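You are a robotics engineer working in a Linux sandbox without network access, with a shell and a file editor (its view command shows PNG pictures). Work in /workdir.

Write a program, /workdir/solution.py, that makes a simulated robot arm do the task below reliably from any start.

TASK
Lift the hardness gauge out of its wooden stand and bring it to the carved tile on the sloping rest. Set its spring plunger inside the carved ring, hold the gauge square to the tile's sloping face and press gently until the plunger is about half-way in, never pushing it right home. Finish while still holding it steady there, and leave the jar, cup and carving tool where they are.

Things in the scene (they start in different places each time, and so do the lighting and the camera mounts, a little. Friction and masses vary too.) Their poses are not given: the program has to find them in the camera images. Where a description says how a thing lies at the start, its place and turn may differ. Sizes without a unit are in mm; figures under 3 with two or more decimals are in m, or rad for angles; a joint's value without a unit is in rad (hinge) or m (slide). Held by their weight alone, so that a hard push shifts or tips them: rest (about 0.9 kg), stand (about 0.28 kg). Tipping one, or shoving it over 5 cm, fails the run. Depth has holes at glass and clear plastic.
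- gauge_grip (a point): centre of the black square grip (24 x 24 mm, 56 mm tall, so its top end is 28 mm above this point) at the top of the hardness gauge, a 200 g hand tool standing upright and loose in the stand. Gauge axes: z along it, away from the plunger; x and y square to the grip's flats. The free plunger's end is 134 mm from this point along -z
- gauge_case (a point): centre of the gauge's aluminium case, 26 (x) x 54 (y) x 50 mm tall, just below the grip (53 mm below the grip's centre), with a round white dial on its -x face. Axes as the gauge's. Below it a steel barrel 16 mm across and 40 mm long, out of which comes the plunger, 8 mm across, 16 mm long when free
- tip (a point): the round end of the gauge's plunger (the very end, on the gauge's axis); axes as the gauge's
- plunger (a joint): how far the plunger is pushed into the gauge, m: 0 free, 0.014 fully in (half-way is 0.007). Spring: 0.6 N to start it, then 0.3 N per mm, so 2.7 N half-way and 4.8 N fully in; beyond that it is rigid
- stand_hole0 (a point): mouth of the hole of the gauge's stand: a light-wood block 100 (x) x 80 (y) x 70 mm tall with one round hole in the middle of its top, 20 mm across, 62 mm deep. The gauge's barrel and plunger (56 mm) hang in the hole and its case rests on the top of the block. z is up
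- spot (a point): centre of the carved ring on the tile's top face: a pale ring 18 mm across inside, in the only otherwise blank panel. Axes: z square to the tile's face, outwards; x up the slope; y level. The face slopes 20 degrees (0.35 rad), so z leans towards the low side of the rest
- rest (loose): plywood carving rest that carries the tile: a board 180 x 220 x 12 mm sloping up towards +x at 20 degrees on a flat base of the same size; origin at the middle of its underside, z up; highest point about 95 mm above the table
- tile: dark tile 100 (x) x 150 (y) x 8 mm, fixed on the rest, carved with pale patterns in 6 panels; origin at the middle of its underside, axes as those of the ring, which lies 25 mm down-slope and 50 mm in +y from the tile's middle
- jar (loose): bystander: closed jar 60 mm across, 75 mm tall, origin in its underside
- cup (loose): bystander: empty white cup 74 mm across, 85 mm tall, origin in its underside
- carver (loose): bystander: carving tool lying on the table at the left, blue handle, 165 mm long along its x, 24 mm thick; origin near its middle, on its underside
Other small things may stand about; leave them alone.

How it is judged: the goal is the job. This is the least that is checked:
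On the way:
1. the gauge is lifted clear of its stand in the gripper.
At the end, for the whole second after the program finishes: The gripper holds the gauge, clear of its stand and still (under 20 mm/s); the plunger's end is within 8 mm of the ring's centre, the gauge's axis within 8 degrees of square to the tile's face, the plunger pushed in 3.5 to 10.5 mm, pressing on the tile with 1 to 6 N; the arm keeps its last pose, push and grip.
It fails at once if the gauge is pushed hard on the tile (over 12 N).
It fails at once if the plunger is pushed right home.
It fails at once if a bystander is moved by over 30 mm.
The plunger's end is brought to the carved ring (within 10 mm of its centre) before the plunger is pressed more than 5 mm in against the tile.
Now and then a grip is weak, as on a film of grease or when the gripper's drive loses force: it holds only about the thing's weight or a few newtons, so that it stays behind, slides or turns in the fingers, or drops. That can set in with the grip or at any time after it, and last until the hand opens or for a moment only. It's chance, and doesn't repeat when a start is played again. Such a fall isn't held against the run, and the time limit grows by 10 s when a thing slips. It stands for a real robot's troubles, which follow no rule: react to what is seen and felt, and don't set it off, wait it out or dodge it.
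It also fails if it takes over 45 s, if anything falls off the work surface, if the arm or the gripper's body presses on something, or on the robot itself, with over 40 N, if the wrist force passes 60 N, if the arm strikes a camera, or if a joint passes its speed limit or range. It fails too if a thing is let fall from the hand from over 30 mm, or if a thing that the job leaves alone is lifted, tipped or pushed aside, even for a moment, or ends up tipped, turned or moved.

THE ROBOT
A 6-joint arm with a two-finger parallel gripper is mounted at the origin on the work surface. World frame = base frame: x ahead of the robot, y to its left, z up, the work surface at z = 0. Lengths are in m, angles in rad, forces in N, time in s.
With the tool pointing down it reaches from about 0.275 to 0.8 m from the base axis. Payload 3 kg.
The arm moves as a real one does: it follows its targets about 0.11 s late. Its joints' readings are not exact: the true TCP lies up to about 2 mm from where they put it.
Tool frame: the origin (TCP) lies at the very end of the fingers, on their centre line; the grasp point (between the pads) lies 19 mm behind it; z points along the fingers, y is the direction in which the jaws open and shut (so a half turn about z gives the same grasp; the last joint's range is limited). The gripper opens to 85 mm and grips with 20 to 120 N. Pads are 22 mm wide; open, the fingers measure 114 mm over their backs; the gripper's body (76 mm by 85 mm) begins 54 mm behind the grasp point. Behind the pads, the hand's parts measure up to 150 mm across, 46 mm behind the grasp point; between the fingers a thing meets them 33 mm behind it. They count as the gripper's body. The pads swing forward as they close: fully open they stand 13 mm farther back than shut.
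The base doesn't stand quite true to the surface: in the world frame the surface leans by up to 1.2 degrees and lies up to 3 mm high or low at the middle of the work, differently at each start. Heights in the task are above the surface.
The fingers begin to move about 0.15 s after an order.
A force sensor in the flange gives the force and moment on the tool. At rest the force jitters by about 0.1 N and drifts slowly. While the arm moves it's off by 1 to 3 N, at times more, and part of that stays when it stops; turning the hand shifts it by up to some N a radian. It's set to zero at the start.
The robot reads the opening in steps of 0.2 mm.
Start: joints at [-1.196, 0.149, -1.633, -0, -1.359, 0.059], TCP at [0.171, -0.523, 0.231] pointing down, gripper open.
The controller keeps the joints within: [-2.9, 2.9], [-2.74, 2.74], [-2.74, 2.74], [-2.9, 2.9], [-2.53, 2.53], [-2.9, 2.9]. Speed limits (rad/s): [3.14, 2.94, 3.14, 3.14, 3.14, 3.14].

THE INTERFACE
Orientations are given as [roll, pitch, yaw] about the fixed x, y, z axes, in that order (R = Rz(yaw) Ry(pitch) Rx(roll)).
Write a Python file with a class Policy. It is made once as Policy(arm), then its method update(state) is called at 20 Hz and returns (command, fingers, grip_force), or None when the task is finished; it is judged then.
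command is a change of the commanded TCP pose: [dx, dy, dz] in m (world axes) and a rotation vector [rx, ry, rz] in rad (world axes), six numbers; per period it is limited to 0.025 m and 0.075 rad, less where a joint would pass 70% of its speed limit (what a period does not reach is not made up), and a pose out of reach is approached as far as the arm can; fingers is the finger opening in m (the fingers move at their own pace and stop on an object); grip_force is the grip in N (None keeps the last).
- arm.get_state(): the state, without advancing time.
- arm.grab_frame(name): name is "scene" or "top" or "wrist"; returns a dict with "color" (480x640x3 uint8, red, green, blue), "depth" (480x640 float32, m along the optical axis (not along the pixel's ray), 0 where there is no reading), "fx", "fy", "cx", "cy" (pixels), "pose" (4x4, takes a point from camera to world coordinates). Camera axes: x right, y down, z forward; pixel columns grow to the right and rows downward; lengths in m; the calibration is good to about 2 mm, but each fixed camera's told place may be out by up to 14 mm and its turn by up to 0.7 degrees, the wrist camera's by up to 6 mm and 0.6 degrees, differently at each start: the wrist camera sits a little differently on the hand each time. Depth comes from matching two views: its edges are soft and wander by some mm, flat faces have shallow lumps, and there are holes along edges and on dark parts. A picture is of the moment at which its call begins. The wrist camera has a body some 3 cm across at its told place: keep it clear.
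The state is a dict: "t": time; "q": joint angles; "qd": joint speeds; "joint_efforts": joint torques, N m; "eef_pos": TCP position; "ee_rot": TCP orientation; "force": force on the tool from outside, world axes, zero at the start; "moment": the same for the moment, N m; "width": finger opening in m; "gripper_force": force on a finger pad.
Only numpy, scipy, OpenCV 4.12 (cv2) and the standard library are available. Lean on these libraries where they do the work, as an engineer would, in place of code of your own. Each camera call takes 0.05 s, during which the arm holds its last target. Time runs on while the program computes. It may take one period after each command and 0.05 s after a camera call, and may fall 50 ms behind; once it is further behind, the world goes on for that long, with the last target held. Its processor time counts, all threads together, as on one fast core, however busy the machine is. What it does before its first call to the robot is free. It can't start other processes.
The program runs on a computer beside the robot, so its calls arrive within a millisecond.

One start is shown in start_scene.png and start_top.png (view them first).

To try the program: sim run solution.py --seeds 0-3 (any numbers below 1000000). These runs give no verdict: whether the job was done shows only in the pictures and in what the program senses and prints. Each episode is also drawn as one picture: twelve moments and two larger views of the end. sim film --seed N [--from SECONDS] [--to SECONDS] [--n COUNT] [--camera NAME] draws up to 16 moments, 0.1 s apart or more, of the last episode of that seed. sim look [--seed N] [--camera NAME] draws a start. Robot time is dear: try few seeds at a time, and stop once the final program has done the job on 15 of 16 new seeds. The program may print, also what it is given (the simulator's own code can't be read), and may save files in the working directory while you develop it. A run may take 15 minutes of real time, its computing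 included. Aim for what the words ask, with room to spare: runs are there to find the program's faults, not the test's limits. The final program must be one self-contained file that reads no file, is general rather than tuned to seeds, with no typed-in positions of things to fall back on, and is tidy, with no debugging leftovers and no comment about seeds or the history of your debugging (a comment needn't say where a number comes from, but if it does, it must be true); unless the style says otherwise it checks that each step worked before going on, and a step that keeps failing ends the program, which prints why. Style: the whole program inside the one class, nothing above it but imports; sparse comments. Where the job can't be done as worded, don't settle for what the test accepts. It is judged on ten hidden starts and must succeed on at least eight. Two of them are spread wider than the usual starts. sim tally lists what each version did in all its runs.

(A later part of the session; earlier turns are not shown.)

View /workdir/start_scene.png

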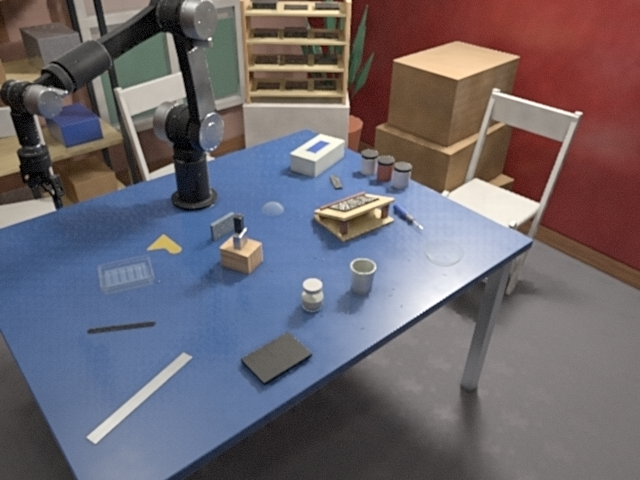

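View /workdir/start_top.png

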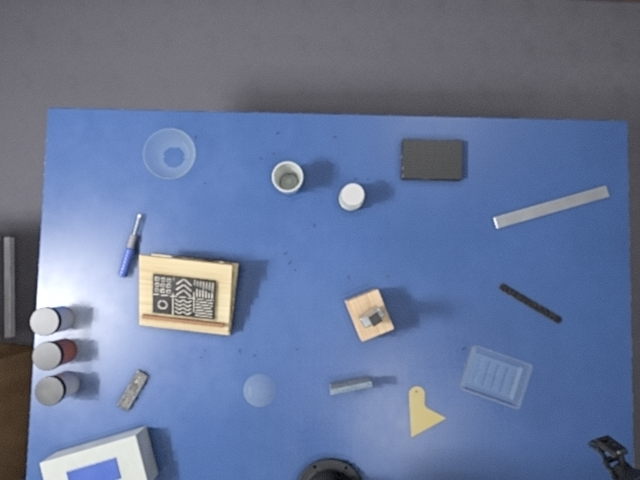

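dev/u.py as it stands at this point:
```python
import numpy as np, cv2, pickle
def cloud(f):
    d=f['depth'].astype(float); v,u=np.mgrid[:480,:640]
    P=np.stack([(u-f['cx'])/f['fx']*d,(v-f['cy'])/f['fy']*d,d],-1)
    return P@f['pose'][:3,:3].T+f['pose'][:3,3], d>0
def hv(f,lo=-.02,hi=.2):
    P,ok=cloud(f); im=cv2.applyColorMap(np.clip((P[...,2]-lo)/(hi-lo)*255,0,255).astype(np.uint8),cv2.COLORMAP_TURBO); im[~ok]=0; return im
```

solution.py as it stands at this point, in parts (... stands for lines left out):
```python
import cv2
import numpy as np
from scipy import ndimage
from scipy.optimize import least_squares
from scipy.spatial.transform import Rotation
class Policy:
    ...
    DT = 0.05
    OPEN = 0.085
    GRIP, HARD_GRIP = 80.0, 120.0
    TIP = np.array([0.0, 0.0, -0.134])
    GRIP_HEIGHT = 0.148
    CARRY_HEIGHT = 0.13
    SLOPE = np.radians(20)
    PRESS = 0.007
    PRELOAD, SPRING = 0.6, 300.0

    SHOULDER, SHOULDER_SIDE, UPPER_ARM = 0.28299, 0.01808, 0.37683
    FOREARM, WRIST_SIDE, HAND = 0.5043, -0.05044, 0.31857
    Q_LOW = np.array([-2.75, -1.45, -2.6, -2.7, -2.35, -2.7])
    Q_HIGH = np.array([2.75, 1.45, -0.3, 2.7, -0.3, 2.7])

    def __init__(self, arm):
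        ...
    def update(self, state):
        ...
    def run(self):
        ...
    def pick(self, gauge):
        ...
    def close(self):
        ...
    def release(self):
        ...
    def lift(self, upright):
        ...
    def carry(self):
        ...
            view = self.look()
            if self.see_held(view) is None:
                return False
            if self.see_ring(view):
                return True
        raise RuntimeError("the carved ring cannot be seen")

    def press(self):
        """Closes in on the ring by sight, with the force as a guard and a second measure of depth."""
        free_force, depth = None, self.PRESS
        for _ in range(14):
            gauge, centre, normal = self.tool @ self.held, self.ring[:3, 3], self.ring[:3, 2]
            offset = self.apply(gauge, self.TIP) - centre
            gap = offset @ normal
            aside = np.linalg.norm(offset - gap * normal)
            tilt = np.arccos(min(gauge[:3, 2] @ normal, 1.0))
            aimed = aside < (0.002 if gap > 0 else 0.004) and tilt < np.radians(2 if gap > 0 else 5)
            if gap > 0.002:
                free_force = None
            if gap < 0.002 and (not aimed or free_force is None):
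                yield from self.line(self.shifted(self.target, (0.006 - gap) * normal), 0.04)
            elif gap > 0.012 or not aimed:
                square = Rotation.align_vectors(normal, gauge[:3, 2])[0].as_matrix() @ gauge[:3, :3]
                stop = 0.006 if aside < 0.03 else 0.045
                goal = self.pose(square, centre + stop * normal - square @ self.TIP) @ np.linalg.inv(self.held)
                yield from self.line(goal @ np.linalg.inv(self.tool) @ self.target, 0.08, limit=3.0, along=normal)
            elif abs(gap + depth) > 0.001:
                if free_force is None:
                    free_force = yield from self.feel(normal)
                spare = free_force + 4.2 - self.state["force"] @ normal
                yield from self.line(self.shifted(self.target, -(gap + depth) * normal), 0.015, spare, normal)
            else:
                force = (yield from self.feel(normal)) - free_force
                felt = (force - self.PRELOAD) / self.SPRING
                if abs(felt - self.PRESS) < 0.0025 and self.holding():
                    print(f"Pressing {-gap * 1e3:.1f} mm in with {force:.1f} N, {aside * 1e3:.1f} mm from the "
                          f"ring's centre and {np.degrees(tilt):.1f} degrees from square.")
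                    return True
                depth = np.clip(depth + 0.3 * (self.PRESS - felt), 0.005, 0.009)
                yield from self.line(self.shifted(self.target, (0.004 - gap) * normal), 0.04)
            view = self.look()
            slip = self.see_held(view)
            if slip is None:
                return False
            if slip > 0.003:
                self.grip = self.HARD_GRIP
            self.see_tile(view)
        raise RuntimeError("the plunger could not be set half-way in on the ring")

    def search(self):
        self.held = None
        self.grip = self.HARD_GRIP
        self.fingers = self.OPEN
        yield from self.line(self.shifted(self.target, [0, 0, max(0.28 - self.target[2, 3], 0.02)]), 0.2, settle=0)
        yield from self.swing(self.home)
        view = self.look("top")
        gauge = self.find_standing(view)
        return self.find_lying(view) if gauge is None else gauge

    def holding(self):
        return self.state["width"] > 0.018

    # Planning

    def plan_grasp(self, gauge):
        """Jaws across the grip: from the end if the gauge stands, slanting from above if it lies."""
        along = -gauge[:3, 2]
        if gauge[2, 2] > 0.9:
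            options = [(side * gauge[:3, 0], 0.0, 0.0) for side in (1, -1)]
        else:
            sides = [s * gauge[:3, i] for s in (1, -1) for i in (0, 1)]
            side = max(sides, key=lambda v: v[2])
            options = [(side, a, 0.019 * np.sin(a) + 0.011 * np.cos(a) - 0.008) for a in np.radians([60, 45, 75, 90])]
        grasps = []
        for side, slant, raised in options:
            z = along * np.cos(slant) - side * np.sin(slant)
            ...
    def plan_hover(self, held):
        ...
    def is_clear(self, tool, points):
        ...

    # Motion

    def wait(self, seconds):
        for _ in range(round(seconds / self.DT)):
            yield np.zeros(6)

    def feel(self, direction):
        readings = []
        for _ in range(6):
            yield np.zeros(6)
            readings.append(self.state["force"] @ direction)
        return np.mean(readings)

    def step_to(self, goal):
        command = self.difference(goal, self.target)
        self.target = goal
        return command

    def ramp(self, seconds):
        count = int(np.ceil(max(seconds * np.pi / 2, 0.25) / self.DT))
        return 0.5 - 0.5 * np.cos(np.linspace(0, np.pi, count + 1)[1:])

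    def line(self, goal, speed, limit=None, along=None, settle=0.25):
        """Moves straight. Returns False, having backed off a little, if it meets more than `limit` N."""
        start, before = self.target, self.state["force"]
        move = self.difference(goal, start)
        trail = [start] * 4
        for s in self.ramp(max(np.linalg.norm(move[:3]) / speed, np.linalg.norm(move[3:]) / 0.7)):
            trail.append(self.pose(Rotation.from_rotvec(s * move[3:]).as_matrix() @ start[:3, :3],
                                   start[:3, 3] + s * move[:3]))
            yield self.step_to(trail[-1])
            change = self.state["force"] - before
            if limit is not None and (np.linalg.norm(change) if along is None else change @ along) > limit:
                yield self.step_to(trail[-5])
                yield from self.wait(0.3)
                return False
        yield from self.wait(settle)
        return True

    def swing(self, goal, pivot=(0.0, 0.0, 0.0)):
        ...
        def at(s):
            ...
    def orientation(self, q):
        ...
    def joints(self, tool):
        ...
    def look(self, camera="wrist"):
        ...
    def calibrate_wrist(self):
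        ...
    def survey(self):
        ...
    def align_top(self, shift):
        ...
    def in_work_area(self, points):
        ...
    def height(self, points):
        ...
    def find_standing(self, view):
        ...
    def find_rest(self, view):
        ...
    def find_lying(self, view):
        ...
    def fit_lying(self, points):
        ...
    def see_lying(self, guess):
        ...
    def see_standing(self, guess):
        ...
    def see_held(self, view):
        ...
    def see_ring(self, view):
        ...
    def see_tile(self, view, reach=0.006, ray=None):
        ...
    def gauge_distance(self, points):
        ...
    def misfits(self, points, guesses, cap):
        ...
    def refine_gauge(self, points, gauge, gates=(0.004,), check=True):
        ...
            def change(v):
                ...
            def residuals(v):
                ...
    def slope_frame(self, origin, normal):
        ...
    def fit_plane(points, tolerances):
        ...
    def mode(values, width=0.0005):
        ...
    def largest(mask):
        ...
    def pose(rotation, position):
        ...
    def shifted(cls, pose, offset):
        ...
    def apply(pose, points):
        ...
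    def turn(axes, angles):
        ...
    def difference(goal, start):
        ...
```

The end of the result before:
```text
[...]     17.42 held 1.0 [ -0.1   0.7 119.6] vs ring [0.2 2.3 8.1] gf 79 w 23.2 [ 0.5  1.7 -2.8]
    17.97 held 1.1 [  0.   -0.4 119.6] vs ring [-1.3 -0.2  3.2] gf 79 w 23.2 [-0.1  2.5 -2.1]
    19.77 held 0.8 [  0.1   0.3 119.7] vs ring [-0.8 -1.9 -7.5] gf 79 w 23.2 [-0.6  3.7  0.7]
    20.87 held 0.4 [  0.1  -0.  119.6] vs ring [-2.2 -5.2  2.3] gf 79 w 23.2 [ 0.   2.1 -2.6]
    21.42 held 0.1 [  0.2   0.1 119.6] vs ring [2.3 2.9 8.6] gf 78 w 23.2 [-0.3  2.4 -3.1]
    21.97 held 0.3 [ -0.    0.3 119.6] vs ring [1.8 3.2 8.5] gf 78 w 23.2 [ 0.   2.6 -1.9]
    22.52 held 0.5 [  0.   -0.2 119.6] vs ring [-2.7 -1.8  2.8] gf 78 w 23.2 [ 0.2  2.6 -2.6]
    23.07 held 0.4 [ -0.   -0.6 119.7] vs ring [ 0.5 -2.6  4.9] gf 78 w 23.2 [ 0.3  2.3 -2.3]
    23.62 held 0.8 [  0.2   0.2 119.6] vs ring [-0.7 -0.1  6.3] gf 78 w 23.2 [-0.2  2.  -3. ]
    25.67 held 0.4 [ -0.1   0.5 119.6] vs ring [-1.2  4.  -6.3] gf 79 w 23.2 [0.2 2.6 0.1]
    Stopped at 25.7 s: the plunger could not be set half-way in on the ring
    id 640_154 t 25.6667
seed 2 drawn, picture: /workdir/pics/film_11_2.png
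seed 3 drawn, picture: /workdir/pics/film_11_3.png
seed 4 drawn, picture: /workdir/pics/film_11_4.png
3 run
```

```bash
cd /workdir/dev; cat > tr.py <<'E'
from u import *
import sys
np.set_printoptions(precision=2,suppress=True,linewidth=170)
log,views=pickle.load(open(f'r_{sys.argv[1]}.pkl','rb'))
ring=views[-1]['ring'];R=ring[:3,:3]
for l in log:
    if float(sys.argv[2])<l['t']<float(sys.argv[3]): print('%.2f'%l['t'],(l['eef_pos']-ring[:3,3])@R*1e3-[0,0,119.6],l['force']@R,l['qd']*100)
E
python3 tr.py 640_154 12.6 20.4
```

View /workdir/pics/film_11_2.png

```text
12.62 [ 1.37  0.46 34.8 ] [-1.55  2.68 -1.31] [-3.87 12.84 -4.26 -0.09 16.89 -2.09]
12.67 [ 1.31  0.2  30.86] [-1.52  2.5  -1.67] [-3.79 12.8  -4.14 -0.28 16.49 -1.73]
12.72 [ 1.25 -0.06 27.03] [-2.1   2.12 -1.92] [-3.7  12.45 -3.77 -0.19 16.06 -1.9 ]
12.77 [ 1.2  -0.3  23.37] [-1.15  2.48 -1.86] [-3.51 11.91 -3.38 -0.01 15.6  -1.7 ]
12.82 [ 1.15 -0.53 19.92] [-1.58  2.97 -2.33] [-3.13 11.4  -2.84 -0.02 14.32 -1.4 ]
12.87 [ 1.1  -0.73 16.74] [-2.66  2.45 -2.38] [-2.9  10.26 -2.3  -0.04 12.96 -1.38]
12.92 [ 1.06 -0.92 13.88] [-2.17  1.64 -1.36] [-2.64  9.38 -2.37 -0.06 11.5  -1.16]
12.97 [ 0.95 -0.94 11.36] [-1.54  1.92 -1.85] [-2.26  7.98 -1.82  2.95 10.02 -1.2 ]
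13.02 [ 0.72 -0.77  9.21] [-2.11  2.97 -1.77] [-1.75  6.58 -1.52  2.26  8.22 -0.84]
13.07 [ 0.59 -0.71  7.52] [-2.25  2.42 -1.81] [-1.31  4.99 -1.12  0.78  6.11 -0.66]
13.12 [ 0.54 -0.74  6.31] [-1.84  2.37 -1.94] [-0.92  3.48 -0.63  0.25  4.24 -0.3 ]
13.17 [ 0.52 -0.75  5.58] [-1.91  2.53 -1.45] [-0.52  1.62 -0.18  0.08  2.19 -0.3 ]
13.22 [ 0.51 -0.71  5.26] [-1.71  2.78 -1.3 ] [-0.13  0.46 -0.18  0.28  0.93 -0.01]
13.27 [ 0.55 -0.65  5.22] [-1.59  2.62 -0.75] [ 0.01 -0.17  0.09  0.51  0.47  0.07]
13.32 [ 0.57 -0.61  5.22] [-1.42  3.08 -0.69] [-0.13  0.01  0.04  0.2   0.26 -0.1 ]
13.37 [ 0.58 -0.58  5.22] [-1.66  2.99 -1.04] [ 0.05 -0.14  0.07  0.32  0.02 -0.05]
13.47 [ 0.57 -0.54  5.21] [-1.36  2.89 -1.17] [ 0.14  0.04 -0.21  0.06  0.01 -0.03]
13.52 [ 0.56 -0.53  5.2 ] [-1.51  2.78 -1.23] [ 0.05  0.04 -0.15  0.12  0.01 -0.17]
13.57 [ 0.56 -0.52  5.21] [-1.49  2.91 -1.3 ] [ 0.12  0.03  0.06 -0.01  0.11 -0.06]
13.62 [ 0.55 -0.51  5.2 ] [-1.55  2.75 -1.07] [-0.01 -0.    0.07  0.1  -0.04 -0.14]
13.67 [ 0.55 -0.51  5.2 ] [-1.45  2.87 -1.01] [ 0.03  0.    0.    0.25  0.   -0.25]
13.72 [ 0.55 -0.51  5.2 ] [-1.68  2.88 -1.05] [ 0.15 -0.07  0.03 -0.14  0.18  0.06]
13.77 [ 0.55 -0.5   5.2 ] [-1.84  2.82 -1.3 ] [ 0.05 -0.01  0.19 -0.05 -0.18  0.11]
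13.82 [ 0.54 -0.5   5.2 ] [-1.73  2.92 -1.36] [-0.12 -0.17  0.05  0.16  0.08  0.04]
13.87 [ 0.55 -0.5   5.2 ] [-1.42  2.88 -1.46] [ 0.13  0.01 -0.1  -0.15  0.17  0.04]
13.92 [ 0.54 -0.5   5.2 ] [-1.57  2.88 -1.01] [ 0.05 -0.05 -0.01  0.02  0.06 -0.  ]
13.97 [ 0.69 -0.43  5.2 ] [-1.71  3.02 -1.45] [-0.23 -0.11 -0.14 -0.19  2.39 -0.02]
14.02 [ 1.   -0.25  5.08] [-1.12  2.67 -0.73] [ 0.1   1.44 -0.08  0.08  2.11 -0.04]
14.07 [ 1.03 -0.14  4.64] [-1.19  2.47 -1.44] [-0.12  2.02 -0.19  0.01  1.7   0.01]
14.12 [ 0.95 -0.07  4.09] [-1.59  2.38 -1.65] [-0.23  2.33 -0.1   0.06  1.54 -0.27]
14.17 [ 0.79 -0.01  3.44] [-1.24  2.48 -1.96] [ 0.09  2.47 -1.29  0.17  2.23 -0.09]
14.22 [0.39 0.01 2.59] [-2.05  2.83 -2.22] [ 0.03  2.47 -1.64 -0.05  2.28  0.08]
14.27 [ 0.15 -0.15  1.78] [-2.1   3.06 -2.37] [-1.29  2.49 -0.77  0.19  2.64 -0.07]
14.32 [ 0.11 -0.37  1.05] [-2.04  2.72 -2.29] [-1.2   2.45 -0.45  0.04  2.73 -0.01]
14.37 [ 0.18 -0.48  0.37] [-1.61  2.5  -1.64] [-0.67  2.55 -0.1  -0.16  3.06  0.13]
14.42 [ 0.27 -0.5  -0.29] [-1.78  2.89 -1.42] [-0.56  2.57 -0.13  0.1   3.02  0.01]
14.47 [ 0.31 -0.49 -0.95] [-1.83  2.32 -0.83] [-0.42  2.62  0.03 -0.06  3.01  0.12]
14.52 [ 0.34 -0.46 -1.62] [-1.96  2.49 -0.22] [-0.57  2.67 -0.35 -0.1   3.23  0.13]
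14.57 [ 0.36 -0.41 -2.31] [-1.51  1.9  -0.1 ] [-0.28  2.67 -0.34 -0.15  3.16 -0.09]
14.62 [ 0.37 -0.35 -2.99] [-1.45  2.09  0.36] [-0.32  2.55 -0.17 -0.01  3.28  0.05]
14.67 [ 0.38 -0.3  -3.65] [-1.77  2.61  0.04] [-0.43  2.45 -0.33 -0.18  2.87  0.18]
14.72 [ 0.37 -0.25 -4.26] [-1.64  2.06 -0.17] [-0.4   2.32 -0.18  0.22  2.67 -0.01]
14.77 [ 0.37 -0.2  -4.83] [-1.44  1.5   0.08] [-0.22  2.11 -0.2   0.03  2.29  0.08]
14.82 [ 0.36 -0.16 -5.34] [-1.33  1.52  0.36] [-0.39  1.64 -0.45  0.    1.89 -0.07]
14.87 [ 0.35 -0.13 -5.79] [-1.42  1.78  0.59] [-0.37  1.57  0.05  0.11  1.79  0.12]
14.92 [ 0.34 -0.1  -6.17] [-1.14  1.52  0.54] [-0.17  1.29 -0.19 -0.1   1.25 -0.11]
14.97 [ 0.34 -0.08 -6.47] [-1.1   1.22  0.34] [ 0.01  1.12 -0.09  0.17  1.23 -0.13]
15.02 [ 0.33 -0.07 -6.69] [-1.28  0.84  0.38] [-0.14  0.75 -0.12  0.04  0.96  0.27]
15.07 [ 0.32 -0.06 -6.82] [-1.    0.81  0.44] [ 0.12  0.44 -0.11  0.03  0.55 -0.08]
15.12 [ 0.32 -0.05 -6.89] [-1.17  1.06  0.56] [ 0.11 -0.04  0.03 -0.18  0.05  3.02]
15.17 [ 0.31 -0.05 -6.91] [-0.92  0.94  0.41] [-0.04  0.15  0.08 -0.03  0.06 -0.02]
15.22 [ 0.31 -0.05 -6.91] [-1.22  1.04  0.43] [ 0.22 -0.01 -0.21 -0.02 -0.03  0.04]
15.27 [ 0.31 -0.05 -6.91] [-1.11  0.97  0.34] [-0.01 -0.01 -0.23 -0.07  0.13  0.18]
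15.37 [ 0.3  -0.05 -6.92] [-0.6   0.97  0.5 ] [-0.03 -0.17  0.18  0.1   0.15  0.05]
15.42 [ 0.3  -0.05 -6.92] [-0.63  1.    0.73] [-0.08 -0.02  0.11  0.    0.06  2.54]
15.47 [ 0.36 -0.19 -6.91] [-1.72  2.11  0.67] [ 0.09 -0.15 -0.31 -1.75  0.08 -0.13]
15.52 [ 0.41 -0.31 -6.91] [-1.49  2.02  0.14] [ 0.01 -0.06 -0.3  -0.35  0.07 -0.04]
15.57 [ 0.42 -0.33 -6.91] [-1.21  2.11  0.27] [-0.07 -0.08  0.02 -0.03  0.09 -0.04]
15.62 [ 0.43 -0.34 -6.91] [-1.33  2.19  0.12] [ 0.24 -0.05 -0.21 -0.25 -0.21  0.03]
15.67 [ 0.44 -0.37 -6.9 ] [-1.11  2.37  0.12] [-0.09  0.18 -0.04 -0.24  0.22 -0.1 ]
15.72 [ 0.46 -0.39 -6.9 ] [-1.31  2.04  0.49] [-0.01 -0.02  0.01  0.16 -0.24  0.03]
15.77 [ 0.46 -0.39 -6.9 ] [-1.46  1.96  0.45] [ 0.02 -0.14  0.13  0.08 -0.08  0.01]
15.82 [ 0.46 -0.39 -6.9 ] [-1.41  2.11  0.17] [ 0.05 -0.01 -0.17 -0.06 -0.18  0.  ]
15.87 [ 0.43 -0.4  -6.89] [-0.51  2.34  0.21] [-0.1  -0.25  0.09  0.06 -1.47  0.08]
15.92 [-0.1  -0.79 -6.33] [-0.58  2.88 -0.56] [-0.01 -4.5  -0.08  0.01 -9.91  0.09]
15.97 [-0.89 -1.49 -4.84] [-2.49  2.78 -1.03] [ -0.03  -7.64  -0.09  -0.16 -11.99   0.05]
16.02 [-1.3  -2.1  -2.84] [-1.7   1.76 -0.97] [ 0.2  -8.85  0.16 -0.02 -9.4  -0.01]
16.07 [-1.27 -2.5  -0.87] [-2.37  2.07 -0.87] [ 0.14 -7.51  0.04 -0.08 -6.07 -0.08]
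16.12 [-1.06 -2.72  0.66] [-1.92  2.6  -2.58] [ 0.12 -5.25  0.09  0.09 -3.38 -0.19]
16.17 [-0.84 -2.81  1.62] [-2.67  1.63 -1.75] [ 0.16 -2.86  0.03  0.23 -1.44 -0.19]
16.22 [-0.75 -2.87  2.1 ] [-2.89  1.9  -2.66] [ 0.11 -1.3  -0.08 -0.15 -1.03  0.24]
16.27 [-0.76 -2.91  2.29] [-2.94  1.34 -2.98] [-0.15 -0.43 -0.11 -0.13 -0.93 -0.05]
16.32 [-0.82 -2.95  2.36] [-2.63  1.12 -2.92] [-0.13 -0.22 -0.05  0.04 -0.77  0.01]
16.42 [-0.88 -3.    2.45] [-2.83  1.21 -2.38] [-0.08 -0.43 -0.1   0.22 -0.35  0.17]
16.47 [-0.84 -3.01  2.6 ] [-2.35  1.43 -2.2 ] [-0.09 -0.9  -0.04 -0.1  -0.43 -0.06]
16.52 [-0.75 -2.76  3.01] [-2.42  1.73 -2.88] [ 1.99 -2.33 -0.05  0.15 -0.66  0.04]
16.57 [-0.39 -2.03  3.91] [-2.22  2.36 -3.07] [ 2.98 -3.42  1.8  -0.12 -0.91  0.12]
16.62 [ 0.51 -1.05  5.29] [-1.58  2.   -3.14] [ 2.92 -3.91  2.34  0.18 -0.44 -3.  ]
16.67 [ 1.47 -0.11  6.64] [-1.28  1.96 -1.71] [ 2.37 -2.94  2.    1.3  -0.22  0.08]
16.72 [1.95 0.86 7.5 ] [-1.66  2.09 -2.42] [ 1.34 -1.64  1.14  3.4  -0.35  0.06]
16.77 [2.04 1.53 7.87] [-1.54  2.26 -2.73] [ 0.89 -0.51  0.58  2.01 -0.26 -0.05]
16.82 [1.96 1.84 7.94] [-1.91  1.58 -2.46] [0.46 0.01 0.19 0.57 0.08 0.06]
16.87 [1.89 1.98 7.93] [-1.93  1.47 -2.59] [ 0.25 -0.19  0.22  0.25 -0.25 -0.14]
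16.97 [1.8  2.16 7.92] [-2.3   1.34 -2.29] [-0.23  0.04 -0.13  0.43 -0.01 -0.02]
17.02 [1.78 2.19 7.92] [-2.24  1.37 -2.57] [-0.06  0.01  0.13  0.39 -0.08 -0.22]
17.07 [1.73 2.15 7.99] [-2.28  1.74 -2.47] [-0.1  -0.12  1.12  0.22 -2.91 -0.03]
17.12 [1.75 2.04 8.35] [-2.73  1.29 -1.88] [ 0.01 -0.11  2.05 -0.19 -3.93  0.05]
17.17 [1.92 1.99 8.78] [-2.39  1.4  -1.77] [-0.06 -0.07  1.78 -0.09 -2.6  -3.11]
17.22 [2.12 1.98 9.1 ] [-1.62  1.28 -2.09] [ 0.02  0.1   1.21  0.07 -1.42 -0.09]
17.27 [2.23 1.99 9.25] [-2.03  1.13 -2.6 ] [-0.03  0.17  0.37  0.18 -0.58  0.04]
17.32 [2.17 1.97 9.16] [-1.96  1.6  -1.89] [-0.24  1.45  0.04  0.05 -0.16  0.11]
17.37 [1.89 1.93 8.69] [-1.83  2.26 -2.36] [-0.14  2.38 -0.19  0.07 -0.11  0.05]
17.42 [1.55 1.88 8.12] [-1.17  1.77 -2.56] [ 0.11  2.43 -0.02 -0.07 -0.16  0.09]
17.52 [1.02 1.82 7.19] [-1.35  2.92 -2.44] [-0.01  1.15 -0.22 -0.    0.01 -0.04]
17.57 [0.89 1.8  6.95] [-1.66  2.7  -2.31] [ 0.15  0.72  0.01  0.07 -0.12 -0.14]
17.62 [0.89 1.8  6.94] [-1.14  2.82 -2.28] [-0.04 -0.1  -0.03  0.13 -0.02  0.04]
17.67 [0.88 1.8  6.94] [-1.32  3.14 -2.38] [-0.07  0.11  0.19 -0.06 -0.01  0.26]
17.72 [0.92 1.87 6.74] [-1.44  3.13 -1.64] [ 0.12  0.14 -3.04 -1.3   6.22  5.2 ]
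17.77 [0.91 1.62 5.9 ] [-0.96  2.75 -2.42] [-0.03  0.08 -6.06 -5.75  8.4   2.76]
17.82 [0.5  1.01 4.89] [-1.15  2.56 -1.88] [-0.15  0.05 -5.24 -4.54  4.21  1.46]
17.87 [-0.27  0.5   4.09] [-1.91  2.3  -1.53] [ 0.09  0.08 -3.57 -1.67  1.07  1.25]
17.92 [-0.89  0.21  3.57] [-1.67  2.32 -2.15] [ 0.15  0.15 -2.18 -0.73  1.07  0.7 ]
17.97 [-1.15  0.06  3.28] [-1.71  2.28 -1.57] [-0.05 -0.07 -1.14 -1.06  1.19  0.43]
18.07 [-1.24 -0.11  2.99] [-1.53  2.14 -1.9 ] [ 0.08 -0.18 -0.42 -0.69  0.41  0.37]
18.12 [-1.32 -0.18  2.88] [-0.95  2.31 -2.17] [-0.06  0.07 -0.73 -0.48  0.61  0.23]
18.17 [-1.37 -0.39  2.77] [-1.03  2.09 -2.14] [-1.34  0.02 -0.47 -0.2   0.13  0.05]
18.22 [-1.36 -0.77  2.66] [-1.22  1.51 -2.48] [-1.36  0.18 -0.47 -0.4   0.4   0.05]
18.27 [-1.26 -1.1   2.76] [-1.36  1.56 -2.55] [-0.91 -1.34 -0.4  -0.26  0.11  0.11]
18.32 [-1.04 -1.31  3.07] [-1.29  1.76 -2.78] [-0.76 -1.71 -0.17 -0.25  0.18  0.36]
18.37 [-0.8  -1.43  3.4 ] [-0.79  1.87 -2.92] [-0.35 -1.35 -0.06  0.01  0.3   0.07]
18.42 [-0.61 -1.49  3.64] [-1.07  1.81 -2.37] [-0.33 -0.74 -0.22 -0.16  0.39  0.25]
18.47 [-0.49 -1.52  3.74] [-1.34  2.22 -2.41] [-0.2  -0.03 -0.11 -0.16  0.53  0.02]
18.52 [-0.43 -1.54  3.7 ] [-1.43  1.71 -2.52] [-0.25 -0.05 -0.17 -0.21  1.02  0.19]
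18.57 [-0.34 -1.54  3.65] [-1.45  1.68 -2.42] [ 0.02 -0.1  -0.26 -0.05  1.55  0.13]
18.62 [-0.19 -1.52  3.59] [-1.53  1.72 -2.71] [-0.21 -0.18 -0.36 -0.21  1.66  0.09]
18.67 [ 0.   -1.49  3.53] [-1.92  1.98 -2.18] [-0.18 -0.05 -0.27 -0.29  2.06  0.23]
18.72 [ 0.24 -1.46  3.46] [-2.26  2.12 -2.4 ] [-0.23  0.03 -0.13 -0.32  2.43  0.14]
18.77 [ 0.51 -1.42  3.39] [-2.03  2.16 -1.7 ] [-0.31  0.01 -0.42 -0.28  2.61  0.33]
18.82 [ 0.82 -1.38  3.31] [-2.32  2.57 -1.91] [-0.31  0.02 -0.25 -0.32  2.85 -0.06]
18.87 [ 1.14 -1.33  3.22] [-1.89  2.   -1.51] [-0.39  0.52 -0.17 -0.3   2.99  0.23]
18.92 [ 1.3  -1.3   2.73] [-1.99  1.78 -1.66] [-0.26  2.84 -0.44 -0.32  3.47  0.05]
18.97 [ 1.17 -1.3   1.74] [-1.45  2.1  -1.76] [-0.38  4.66 -0.43 -0.21  2.96  0.2 ]
19.02 [ 0.83 -1.35  0.46] [-1.53  1.98 -2.4 ] [-0.44  5.16 -0.62 -0.26  3.04  0.26]
19.07 [ 0.5  -1.39 -0.85] [-1.72  2.28 -1.02] [-0.53  4.85 -0.37 -0.49  3.21  0.09]
19.12 [ 0.31 -1.42 -2.01] [-2.44  1.7  -1.42] [-0.21  4.49 -0.17 -0.45  3.51  0.09]
19.17 [ 0.19 -1.42 -3.02] [-1.26  2.58 -0.63] [-0.53  3.64 -0.4  -0.22  3.16  0.29]
19.22 [ 0.1  -1.43 -3.89] [-1.46  2.26 -0.28] [-0.51  3.07 -0.26 -0.35  2.62  0.28]
19.27 [ 0.02 -1.44 -4.65] [-1.27  2.04 -0.28] [-0.33  2.87 -0.34 -0.13  2.32  0.05]
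19.32 [-0.05 -1.44 -5.31] [-1.    2.46  0.01] [-0.41  2.37 -0.07 -0.14  2.45  0.39]
19.37 [-0.1  -1.45 -5.87] [-1.    2.05  0.75] [-0.4   2.23 -0.09 -0.14  1.7   0.14]
19.42 [-0.15 -1.46 -6.34] [-1.51  2.15  0.67] [-0.35  1.57 -0.22 -0.29  1.7   0.18]
19.47 [-0.2  -1.47 -6.72] [-1.08  2.31  1.09] [-0.12  1.32 -0.21 -0.1   1.25  0.08]
19.52 [-0.23 -1.47 -6.99] [-0.87  2.81  1.04] [-0.23  0.82 -0.18 -0.18  0.61  0.06]
19.57 [-0.27 -1.48 -7.17] [-1.14  2.85  1.3 ] [-0.07  0.44 -0.24  0.05  0.24  0.07]
19.62 [-0.3  -1.48 -7.26] [-1.18  3.22  1.09] [0.04 0.26 0.06 0.04 0.01 0.25]
19.67 [-0.31 -1.48 -7.3 ] [-1.07  2.96  1.25] [-0.05  0.08 -0.14  0.03  0.09  0.16]
19.72 [-0.31 -1.48 -7.3 ] [-1.33  3.01  1.3 ] [-0.02  0.01 -0.02 -0.04  0.03 -0.14]
19.77 [-0.34 -1.49 -7.32] [-1.69  3.17  1.4 ] [-0.04  0.04  0.05  0.05 -0.05 -0.15]
19.87 [-0.35 -1.49 -7.32] [-1.34  2.98  1.2 ] [ 0.12  0.14 -0.13  0.06 -0.08  0.1 ]
19.92 [-0.35 -1.5  -7.33] [-1.48  3.02  1.41] [-0.15 -0.03  0.21  0.03  0.15  0.02]
19.97 [-0.37 -1.5  -7.33] [-1.67  3.13  1.34] [ 0.15  0.06 -0.    0.01  0.21 -0.12]
20.02 [-0.38 -1.5  -7.34] [-1.44  3.12  0.97] [ 0.07  0.15 -0.16  0.01 -0.01  0.1 ]
20.07 [-0.38 -1.5  -7.34] [-1.43  3.02  1.18] [ 0.13  0.17 -0.06 -0.03 -0.06 -0.05]
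20.12 [-0.38 -1.5  -7.34] [-1.54  3.19  1.25] [-0.08  0.02 -0.02 -0.08 -0.03 -0.01]
20.17 [-0.38 -1.5  -7.34] [-1.39  3.17  0.95] [0.07 0.07 0.07 0.11 0.07 0.02]
20.22 [-0.38 -1.5  -7.34] [-1.41  3.08  1.08] [ 0.02 -0.23 -0.12  0.05 -0.04 -0.04]
20.27 [-0.38 -1.5  -7.34] [-1.17  3.17  0.95] [-0.17  0.05 -0.05 -0.26 -0.06  0.19]
20.32 [-0.38 -1.5  -7.34] [-1.35  3.01  1.2 ] [-0.09  0.   -0.05 -0.06  0.24 -0.12]
20.37 [-0.38 -1.5  -7.34] [-1.34  3.06  0.9 ] [-0.1  -0.19  0.1  -0.03 -0.34 -0.06]
```

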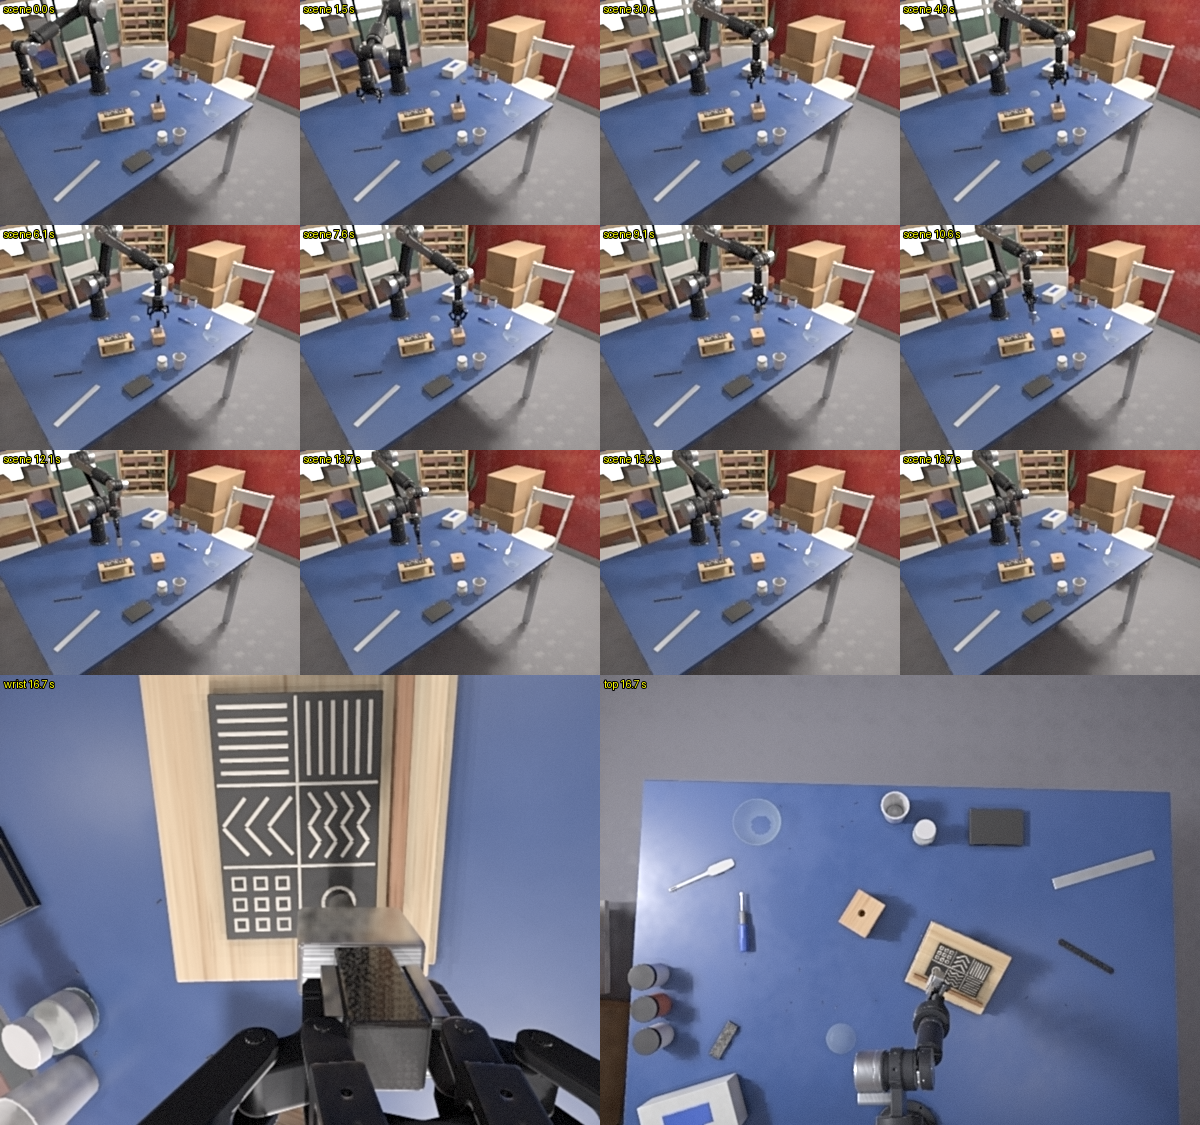

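```bash
cd /workdir; python3 - <<'E'
s=open('solution.py').read()
a=s.index('    def press(self):'); b=s.index('    def search(self):')
s=s[:a]+'''    def press(self):
        trouble = None
        for _ in range(4):
            gap = self.aim_error(self.tool)[0]
            if gap < 0.01:
                yield from self.line(self.shifted(self.target, (0.02 - gap) * self.ring[:3, 2]), 0.05)
            gauge, normal = self.tool @ self.held, self.ring[:3, 2]
            square = Rotation.align_vectors(normal, gauge[:3, 2])[0].as_matrix() @ gauge[:3, :3]
            tip = self.ring[:3, 3] + np.clip(gap - 0.01, 0.02, 0.05) * normal
            yield from self.line(self.pose(square, tip - square @ self.TIP) @ np.linalg.inv(self.held), 0.1, settle=0.1)
            trouble = yield from self.descend()
            if not self.holding():
                return False
            if trouble is None:
                return True
            print(f"Pressing again: {trouble}.")
        raise RuntimeError(trouble)

    def descend(self):
        """Goes down the tile's normal, measuring gauge and tile in every picture. Returns what went wrong.

        The force reading wanders by some mm of spring, so it only guards and confirms."""
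        free, pressing = [self.state["force"] @ self.ring[:3, 2]], []
        for _ in range(60):
            view = self.look()
            slip = self.see_held(view)
            if slip is None:
                return "the gauge was lost"
            if slip > 0.003:
                self.grip = self.HARD_GRIP
            if not self.see_tile(view):
                return "the tile's face is not seen"
            normal = self.ring[:3, 2]
            gap, aside, tilt = self.aim_error(self.tool)
            if gap < 0.008 and (aside > 0.0045 or tilt > np.radians(5)):
                return "the gauge is off its aim"
            force = self.state["force"] @ normal
            if gap > 0.002:
                free.append(force)
            force -= np.median(free)
            if force > 6.0:
                yield from self.line(self.shifted(self.target, 0.012 * normal), 0.1)
                return "the push grew too hard"
            remaining = self.aim_error(self.target)[0] + self.PRESS
            settled = abs(remaining) < 0.0005 and abs(gap + self.PRESS) < 0.0015
            pressing = pressing + [force] if settled else []
            if len(pressing) == 5:
                force = np.mean(pressing)
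                if not 1.0 < force < 4.8:
                    return f"a push of {force:.1f} N does not fit the depth seen"
                print(f"Plunger {-gap * 1e3:.1f} mm in with {force:.1f} N, {aside * 1e3:.1f} mm from the "
                      f"ring's centre, {np.degrees(tilt):.1f} degrees from square.")
                return None
            step = 0.0 if settled else np.clip(remaining, -0.008, np.clip(0.15 * remaining, 0.0012, 0.005))
            yield self.step_to(self.shifted(self.target, -step * normal))
        return "the plunger does not settle half-way in"

    def aim_error(self, tool):
        """The free tip's height over the tile and distance from the ring's axis, and the gauge's tilt."""
        gauge = np.linalg.inv(self.ring) @ tool @ self.held
        x, y, z = self.apply(gauge, self.TIP)
        return z, np.hypot(x, y), np.arccos(min(gauge[2, 2], 1.0))

'''+s[b:]
a=s.index('    def feel(self'); b=s.index('    def step_to(')
s=s[:a]+s[b:]
s=s.replace("    PRELOAD, SPRING = 0.6, 300.0\n","")
s=s.replace("limit=None, along=None, settle","limit=None, settle")
s=s.replace('''            change = self.state["force"] - before
            if limit is not None and (np.linalg.norm(change) if along is None else change @ along) > limit:
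''','''            if limit is not None and np.linalg.norm(self.state["force"] - before) > limit:
''')
open('solution.py','w').write(s)
E
cat solution.py dev/wrap.py > dev/t.py; sim run dev/t.py --seeds 4-5
```

```text
seed 4: stopped at 14.85 s: the program stopped with an error, or used up its computing time (14.85 s, 0.05 s of it while the program computed)
  peaks (forces smoothed over 0.04 s; joint_speed as a share of its limit): {'wrist_N': 9.95, 'joint_speed': 0.33}
  printed:
    Traceback (most recent call last):
      File "/workdir/dev/t.py", line 649, in update
        pickle.dump((s.log,s.views),open(f'/workdir/dev/r_{name}.pkl','wb'))
        ~~~~~~~~~~~^^^^^^^^^^^^^^^^^^^^^^^^^^^^^^^^^^^^^^^^^^^^^^^^^^^^^^^^^
    OSError: [Errno 27] File too large
    7.50 held 0.5 [ -0.8   0.5 119.6] vs ring [-47.2 268.1 -35.3] gf 80 w 23.2 [ 3.1  0.2 10.3]
    8.20 held 0.8 [ -0.7  -0.3 119.7] vs ring [-42.8 268.2 -20.9] gf 78 w 23.2 [ 3.2 -0.1 -2.1]
    9.40 held 0.5 [ -0.6   0.2 119.7] vs ring [ -7.5 268.8  73.2] gf 78 w 23.2 [ 2.1 -0.8 -2.1]
    11.80 held 0.2 [ -0.6   0.  119.7] vs ring [ 1.   0.1 67.8] gf 78 w 23.2 [ 0.9  3.  -2.7]
    12.25 held 0.2 [ -0.5   0.2 119.7] vs ring [ 1.7 -2.2 52.7] gf 78 w 23.2 [ 0.3  2.9 -3.5]
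    12.35 held 0.2 [ -0.6   0.1 119.7] vs ring [ 0.8 -1.6 50.9] gf 78 w 23.2 [-0.1  2.6 -1.3]
    12.45 held 0.2 [ -0.5   0.3 119.6] vs ring [ 1.6 -0.7 47.9] gf 78 w 23.2 [-0.   2.4 -2.6]
    12.55 held 0.6 [ -0.8  -0.3 119.7] vs ring [ 1.4 -0.3 42.3] gf 78 w 23.2 [ 0.2  2.5 -2.6]
    12.65 held 0.2 [ -0.6  -0.2 119.7] vs ring [ 0.6 -0.4 36.8] gf 78 w 23.2 [ 0.6  3.  -1.9]
    12.75 held 0.6 [ -0.6   0.4 119.7] vs ring [-0.1 -0.3 31.6] gf 78 w 23.2 [-0.7  2.3 -2.3]
    12.85 held 0.5 [ -0.7  -0.1 119.7] vs ring [ 0.2  0.1 26.7] gf 78 w 23.2 [-0.5  2.2 -2.6]
    12.95 held 0.3 [ -0.4  -0.2 119.7] vs ring [ 0.2  0.  21.7] gf 78 w 23.2 [-0.5  2.2 -1.9]
    13.05 held 0.7 [ -0.5   0.4 119.6] vs ring [-0.6  0.2 17.5] gf 78 w 23.2 [-0.8  3.  -2. ]
    13.15 held 0.3 [ -0.5   0.2 119.6] vs ring [-0.4  0.5 13.9] gf 78 w 23.2 [-0.1  2.7 -2.2]
    13.25 held 0.6 [ -0.4   0.7 119.7] vs ring [-1.1  0.5 10.7] gf 78 w 23.2 [ 0.4  2.7 -1.9]
    13.35 held 0.5 [ -0.6   0.3 119.7] vs ring [-0.6  0.8  8.2] gf 78 w 23.2 [-0.5  3.2 -1.9]
    13.45 held 0.1 [ -0.4   0.3 119.6] vs ring [-0.3  0.   6. ] gf 78 w 23.2 [-0.   2.7 -2.5]
    13.55 held 0.1 [ -0.5   0.2 119.7] vs ring [-0.  -0.1  4.1] gf 78 w 23.2 [-0.1  2.3 -2.9]
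    13.65 held 0.3 [ -0.6  -0.  119.6] vs ring [ 0.2 -0.   2.6] gf 78 w 23.2 [ 0.   3.2 -2.3]
    13.75 held 0.3 [ -0.5   0.2 119.7] vs ring [ 0.1 -0.3  1.2] gf 78 w 23.2 [ 0.2  2.3 -2.7]
    13.85 held 0.4 [ -0.6  -0.2 119.7] vs ring [ 0.5 -0.3 -0. ] gf 78 w 23.2 [ 0.4  2.7 -2.5]
    13.95 held 0.2 [ -0.7  -0.  119.7] vs ring [ 0.4 -0.2 -1.2] gf 78 w 23.2 [-0.3  3.  -1.6]
    14.05 held 0.2 [ -0.7  -0.3 119.7] vs ring [ 0.7 -0.2 -2.4] gf 79 w 23.2 [-0.4  2.7 -0.7]
    14.15 held 0.8 [ -0.8   0.5 119.7] vs ring [-0.1 -0.1 -3.5] gf 79 w 23.2 [-0.7  2.7 -0.6]
    14.25 held 0.7 [ -0.7  -0.2 119.5] vs ring [ 0.6 -0.2 -4.6] gf 79 w 23.2 [-0.5  3.3 -1.1]
    14.35 held 0.3 [ -0.6   0.1 119.6] vs ring [ 0.4 -0.3 -5.9] gf 79 w 23.2 [-1.1  3.3 -0.4]
    14.45 held 0.2 [ -0.6  -0.1 119.7] vs ring [ 0.5 -0.3 -6.6] gf 79 w 23.2 [-0.8  3.1 -0.3]
    14.55 held 0.2 [ -0.7   0.1 119.6] vs ring [ 0.4 -0.2 -6.6] gf 79 w 23.2 [-0.7  3.7 -0.2]
    14.65 held 0.1 [ -0.7  -0.  119.7] vs ring [ 0.4 -0.2 -6.7] gf 79 w 23.2 [-0.9  3.5  0. ]
    14.75 held 0.3 [ -0.7  -0.3 119.7] vs ring [ 0.7 -0.2 -6.6] gf 79 w 23.2 [-0.6  3.4  0. ]
    Plunger 6.6 mm in with 2.3 N, 0.7 mm from the ring's centre, 0.4 degrees from square.
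    id 640_154 t 14.75
seed 5: stopped at 18.26 s: the program stopped with an error, or used up its computing time (18.26 s, 0.06 s of it while the program computed)
  peaks (forces smoothed over 0.04 s; joint_speed as a share of its limit): {'wrist_N': 12.38, 'joint_speed': 0.22}
  printed:
    Traceback (most recent call last):
      File "/workdir/dev/t.py", line 649, in update
        pickle.dump((s.log,s.views),open(f'/workdir/dev/r_{name}.pkl','wb'))
        ~~~~~~~~~~~^^^^^^^^^^^^^^^^^^^^^^^^^^^^^^^^^^^^^^^^^^^^^^^^^^^^^^^^^
    OSError: [Errno 27] File too large
    6.26 held 0.8 [ -0.4   0.6 119.6] vs ring [ 201.8 -208.5 -127.1] gf 80 w 23.2 [-0.5 -2.9 10.9]
    6.96 held 16.6 [ -0.7   0.1 136.3] vs ring [ 201.2 -207.7 -126.8] gf 6 w 23.8 [-0.6 -0.7 -0.7]
    The gauge slipped in the fingers; gripping it again.
    10.51 held 0.9 [ -0.9   0.  119.8] vs ring [ 201.4 -208.5 -127. ] gf 118 w 22.7 [ 0.7 -1.3 12.8]
    11.21 held 0.1 [ -1.    0.2 119.8] vs ring [ 205.  -208.4 -112.5] gf 118 w 22.7 [-0.9 -1.7 -1.8]
    12.41 held 0.0 [ -1.    0.2 119.8] vs ring [ 240.  -206.3  -18.1] gf 118 w 22.7 [-1.1 -1.5 -2.2]
    15.21 held 0.2 [ -0.9  -0.  119.8] vs ring [ 0.4  0.2 66.3] gf 118 w 22.7 [-1.4 -4.2 -1.8]
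    15.66 held 0.2 [ -1.   -0.1 119.8] vs ring [-2.   1.4 50.8] gf 118 w 22.7 [-0.5 -4.7 -2.4]
    15.76 held 0.5 [ -1.    0.4 119.8] vs ring [-1.1  1.2 50.5] gf 118 w 22.7 [-1.3 -4.  -2.2]
    15.86 held 0.6 [ -0.7  -0.1 119.8] vs ring [ 1.2  2.3 49.5] gf 118 w 22.7 [-1.  -3.5 -1.4]
    15.96 held 0.3 [ -0.9   0.2 119.9] vs ring [ 2.3  1.8 45.2] gf 118 w 22.7 [-0.9 -4.1 -1.9]
    16.06 held 0.4 [ -0.7   0.5 119.8] vs ring [ 1.9  0.8 38.8] gf 118 w 22.7 [-1.1 -4.6 -1.6]
    16.16 held 0.2 [ -0.9   0.6 119.8] vs ring [ 1.4  0.1 32.7] gf 118 w 22.7 [-0.8 -5.  -2. ]
    16.26 held 0.5 [ -0.6   0.2 119.8] vs ring [ 0.7 -0.  27.2] gf 118 w 22.7 [-0.4 -4.5 -2. ]
    16.36 held 0.3 [ -0.9   0.3 119.8] vs ring [ 0.7 -0.4 22.1] gf 118 w 22.7 [-0.8 -4.4 -1.8]
    16.46 held 0.2 [ -0.8   0.4 119.8] vs ring [ 0.7 -0.3 17.7] gf 118 w 22.7 [ 0.1 -4.1 -1.4]
    16.56 held 0.4 [ -0.8   0.  119.7] vs ring [ 0.3 -0.5 14. ] gf 118 w 22.7 [-0.  -4.  -2.1]
    16.66 held 0.3 [ -0.9   0.3 119.8] vs ring [ 0.5 -0.5 10.9] gf 118 w 22.7 [-1.6 -3.5 -1.1]
    16.76 held 0.2 [ -0.8   0.2 119.8] vs ring [ 0.5 -0.4  8.3] gf 118 w 22.7 [-1.6 -5.2 -0.6]
    16.86 held 0.2 [ -0.9   0.1 119.8] vs ring [ 0.4 -0.5  6.1] gf 118 w 22.7 [-1.6 -4.3 -0.5]
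    16.96 held 0.4 [ -0.8   0.5 119.8] vs ring [ 0.8 -0.3  4.2] gf 118 w 22.7 [-1.1 -4.  -1.6]
    17.06 held 0.3 [ -0.7   0.2 119.8] vs ring [ 0.5 -0.2  2.6] gf 118 w 22.7 [-1.5 -4.5 -2. ]
    17.16 held 0.3 [ -1.    0.3 119.8] vs ring [ 0.5 -0.5  1.3] gf 118 w 22.7 [-0.8 -4.1 -1.1]
    17.26 held 0.2 [ -0.8   0.3 119.8] vs ring [ 0.6 -0.3  0. ] gf 118 w 22.7 [-0.4 -3.4 -1.8]
    17.36 held 0.8 [ -0.8  -0.4 119.9] vs ring [-0.1 -0.3 -1.2] gf 118 w 22.7 [-1.4 -3.3 -0.7]
    17.46 held 0.2 [ -0.8  -0.2 119.8] vs ring [ 0.1 -0.2 -2.3] gf 118 w 22.7 [-1.8 -4.  -0.9]
    17.56 held 0.3 [ -0.9  -0.5 119.8] vs ring [-0.2 -0.4 -3.6] gf 118 w 22.7 [-1.7 -4.4 -0.5]
    17.66 held 0.4 [ -0.8  -0.2 119.8] vs ring [ 0.1 -0.3 -4.7] gf 118 w 22.7 [-2.  -4.  -0.4]
    17.76 held 0.4 [ -0.9   0.2 119.8] vs ring [ 0.5 -0.4 -5.9] gf 118 w 22.7 [-1.8 -4.1 -0.6]
    17.86 held 0.5 [ -0.7   0.6 119.7] vs ring [ 0.9 -0.2 -6.4] gf 118 w 22.7 [-2.  -4.2 -0.6]
    17.96 held 1.0 [ -1.   -0.4 119.8] vs ring [-0.1 -0.5 -6.3] gf 118 w 22.7 [-2.  -4.1 -0.4]
    18.06 held 1.2 [ -1.    0.8 119.8] vs ring [ 1.1 -0.5 -6.4] gf 118 w 22.7 [-1.8 -4.  -0.2]
    18.16 held 0.9 [ -1.   -0.1 119.8] vs ring [ 0.2 -0.5 -6.4] gf 118 w 22.7 [-1.9 -4.2 -0.3]
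    Plunger 6.4 mm in with 1.7 N, 0.5 mm from the ring's centre, 0.3 degrees from square.
    id 645_-80 t 18.1583
seed 4 drawn, picture: /workdir/pics/film_13_4.png
seed 5 drawn, picture: /workdir/pics/film_13_5.png
2 run
```

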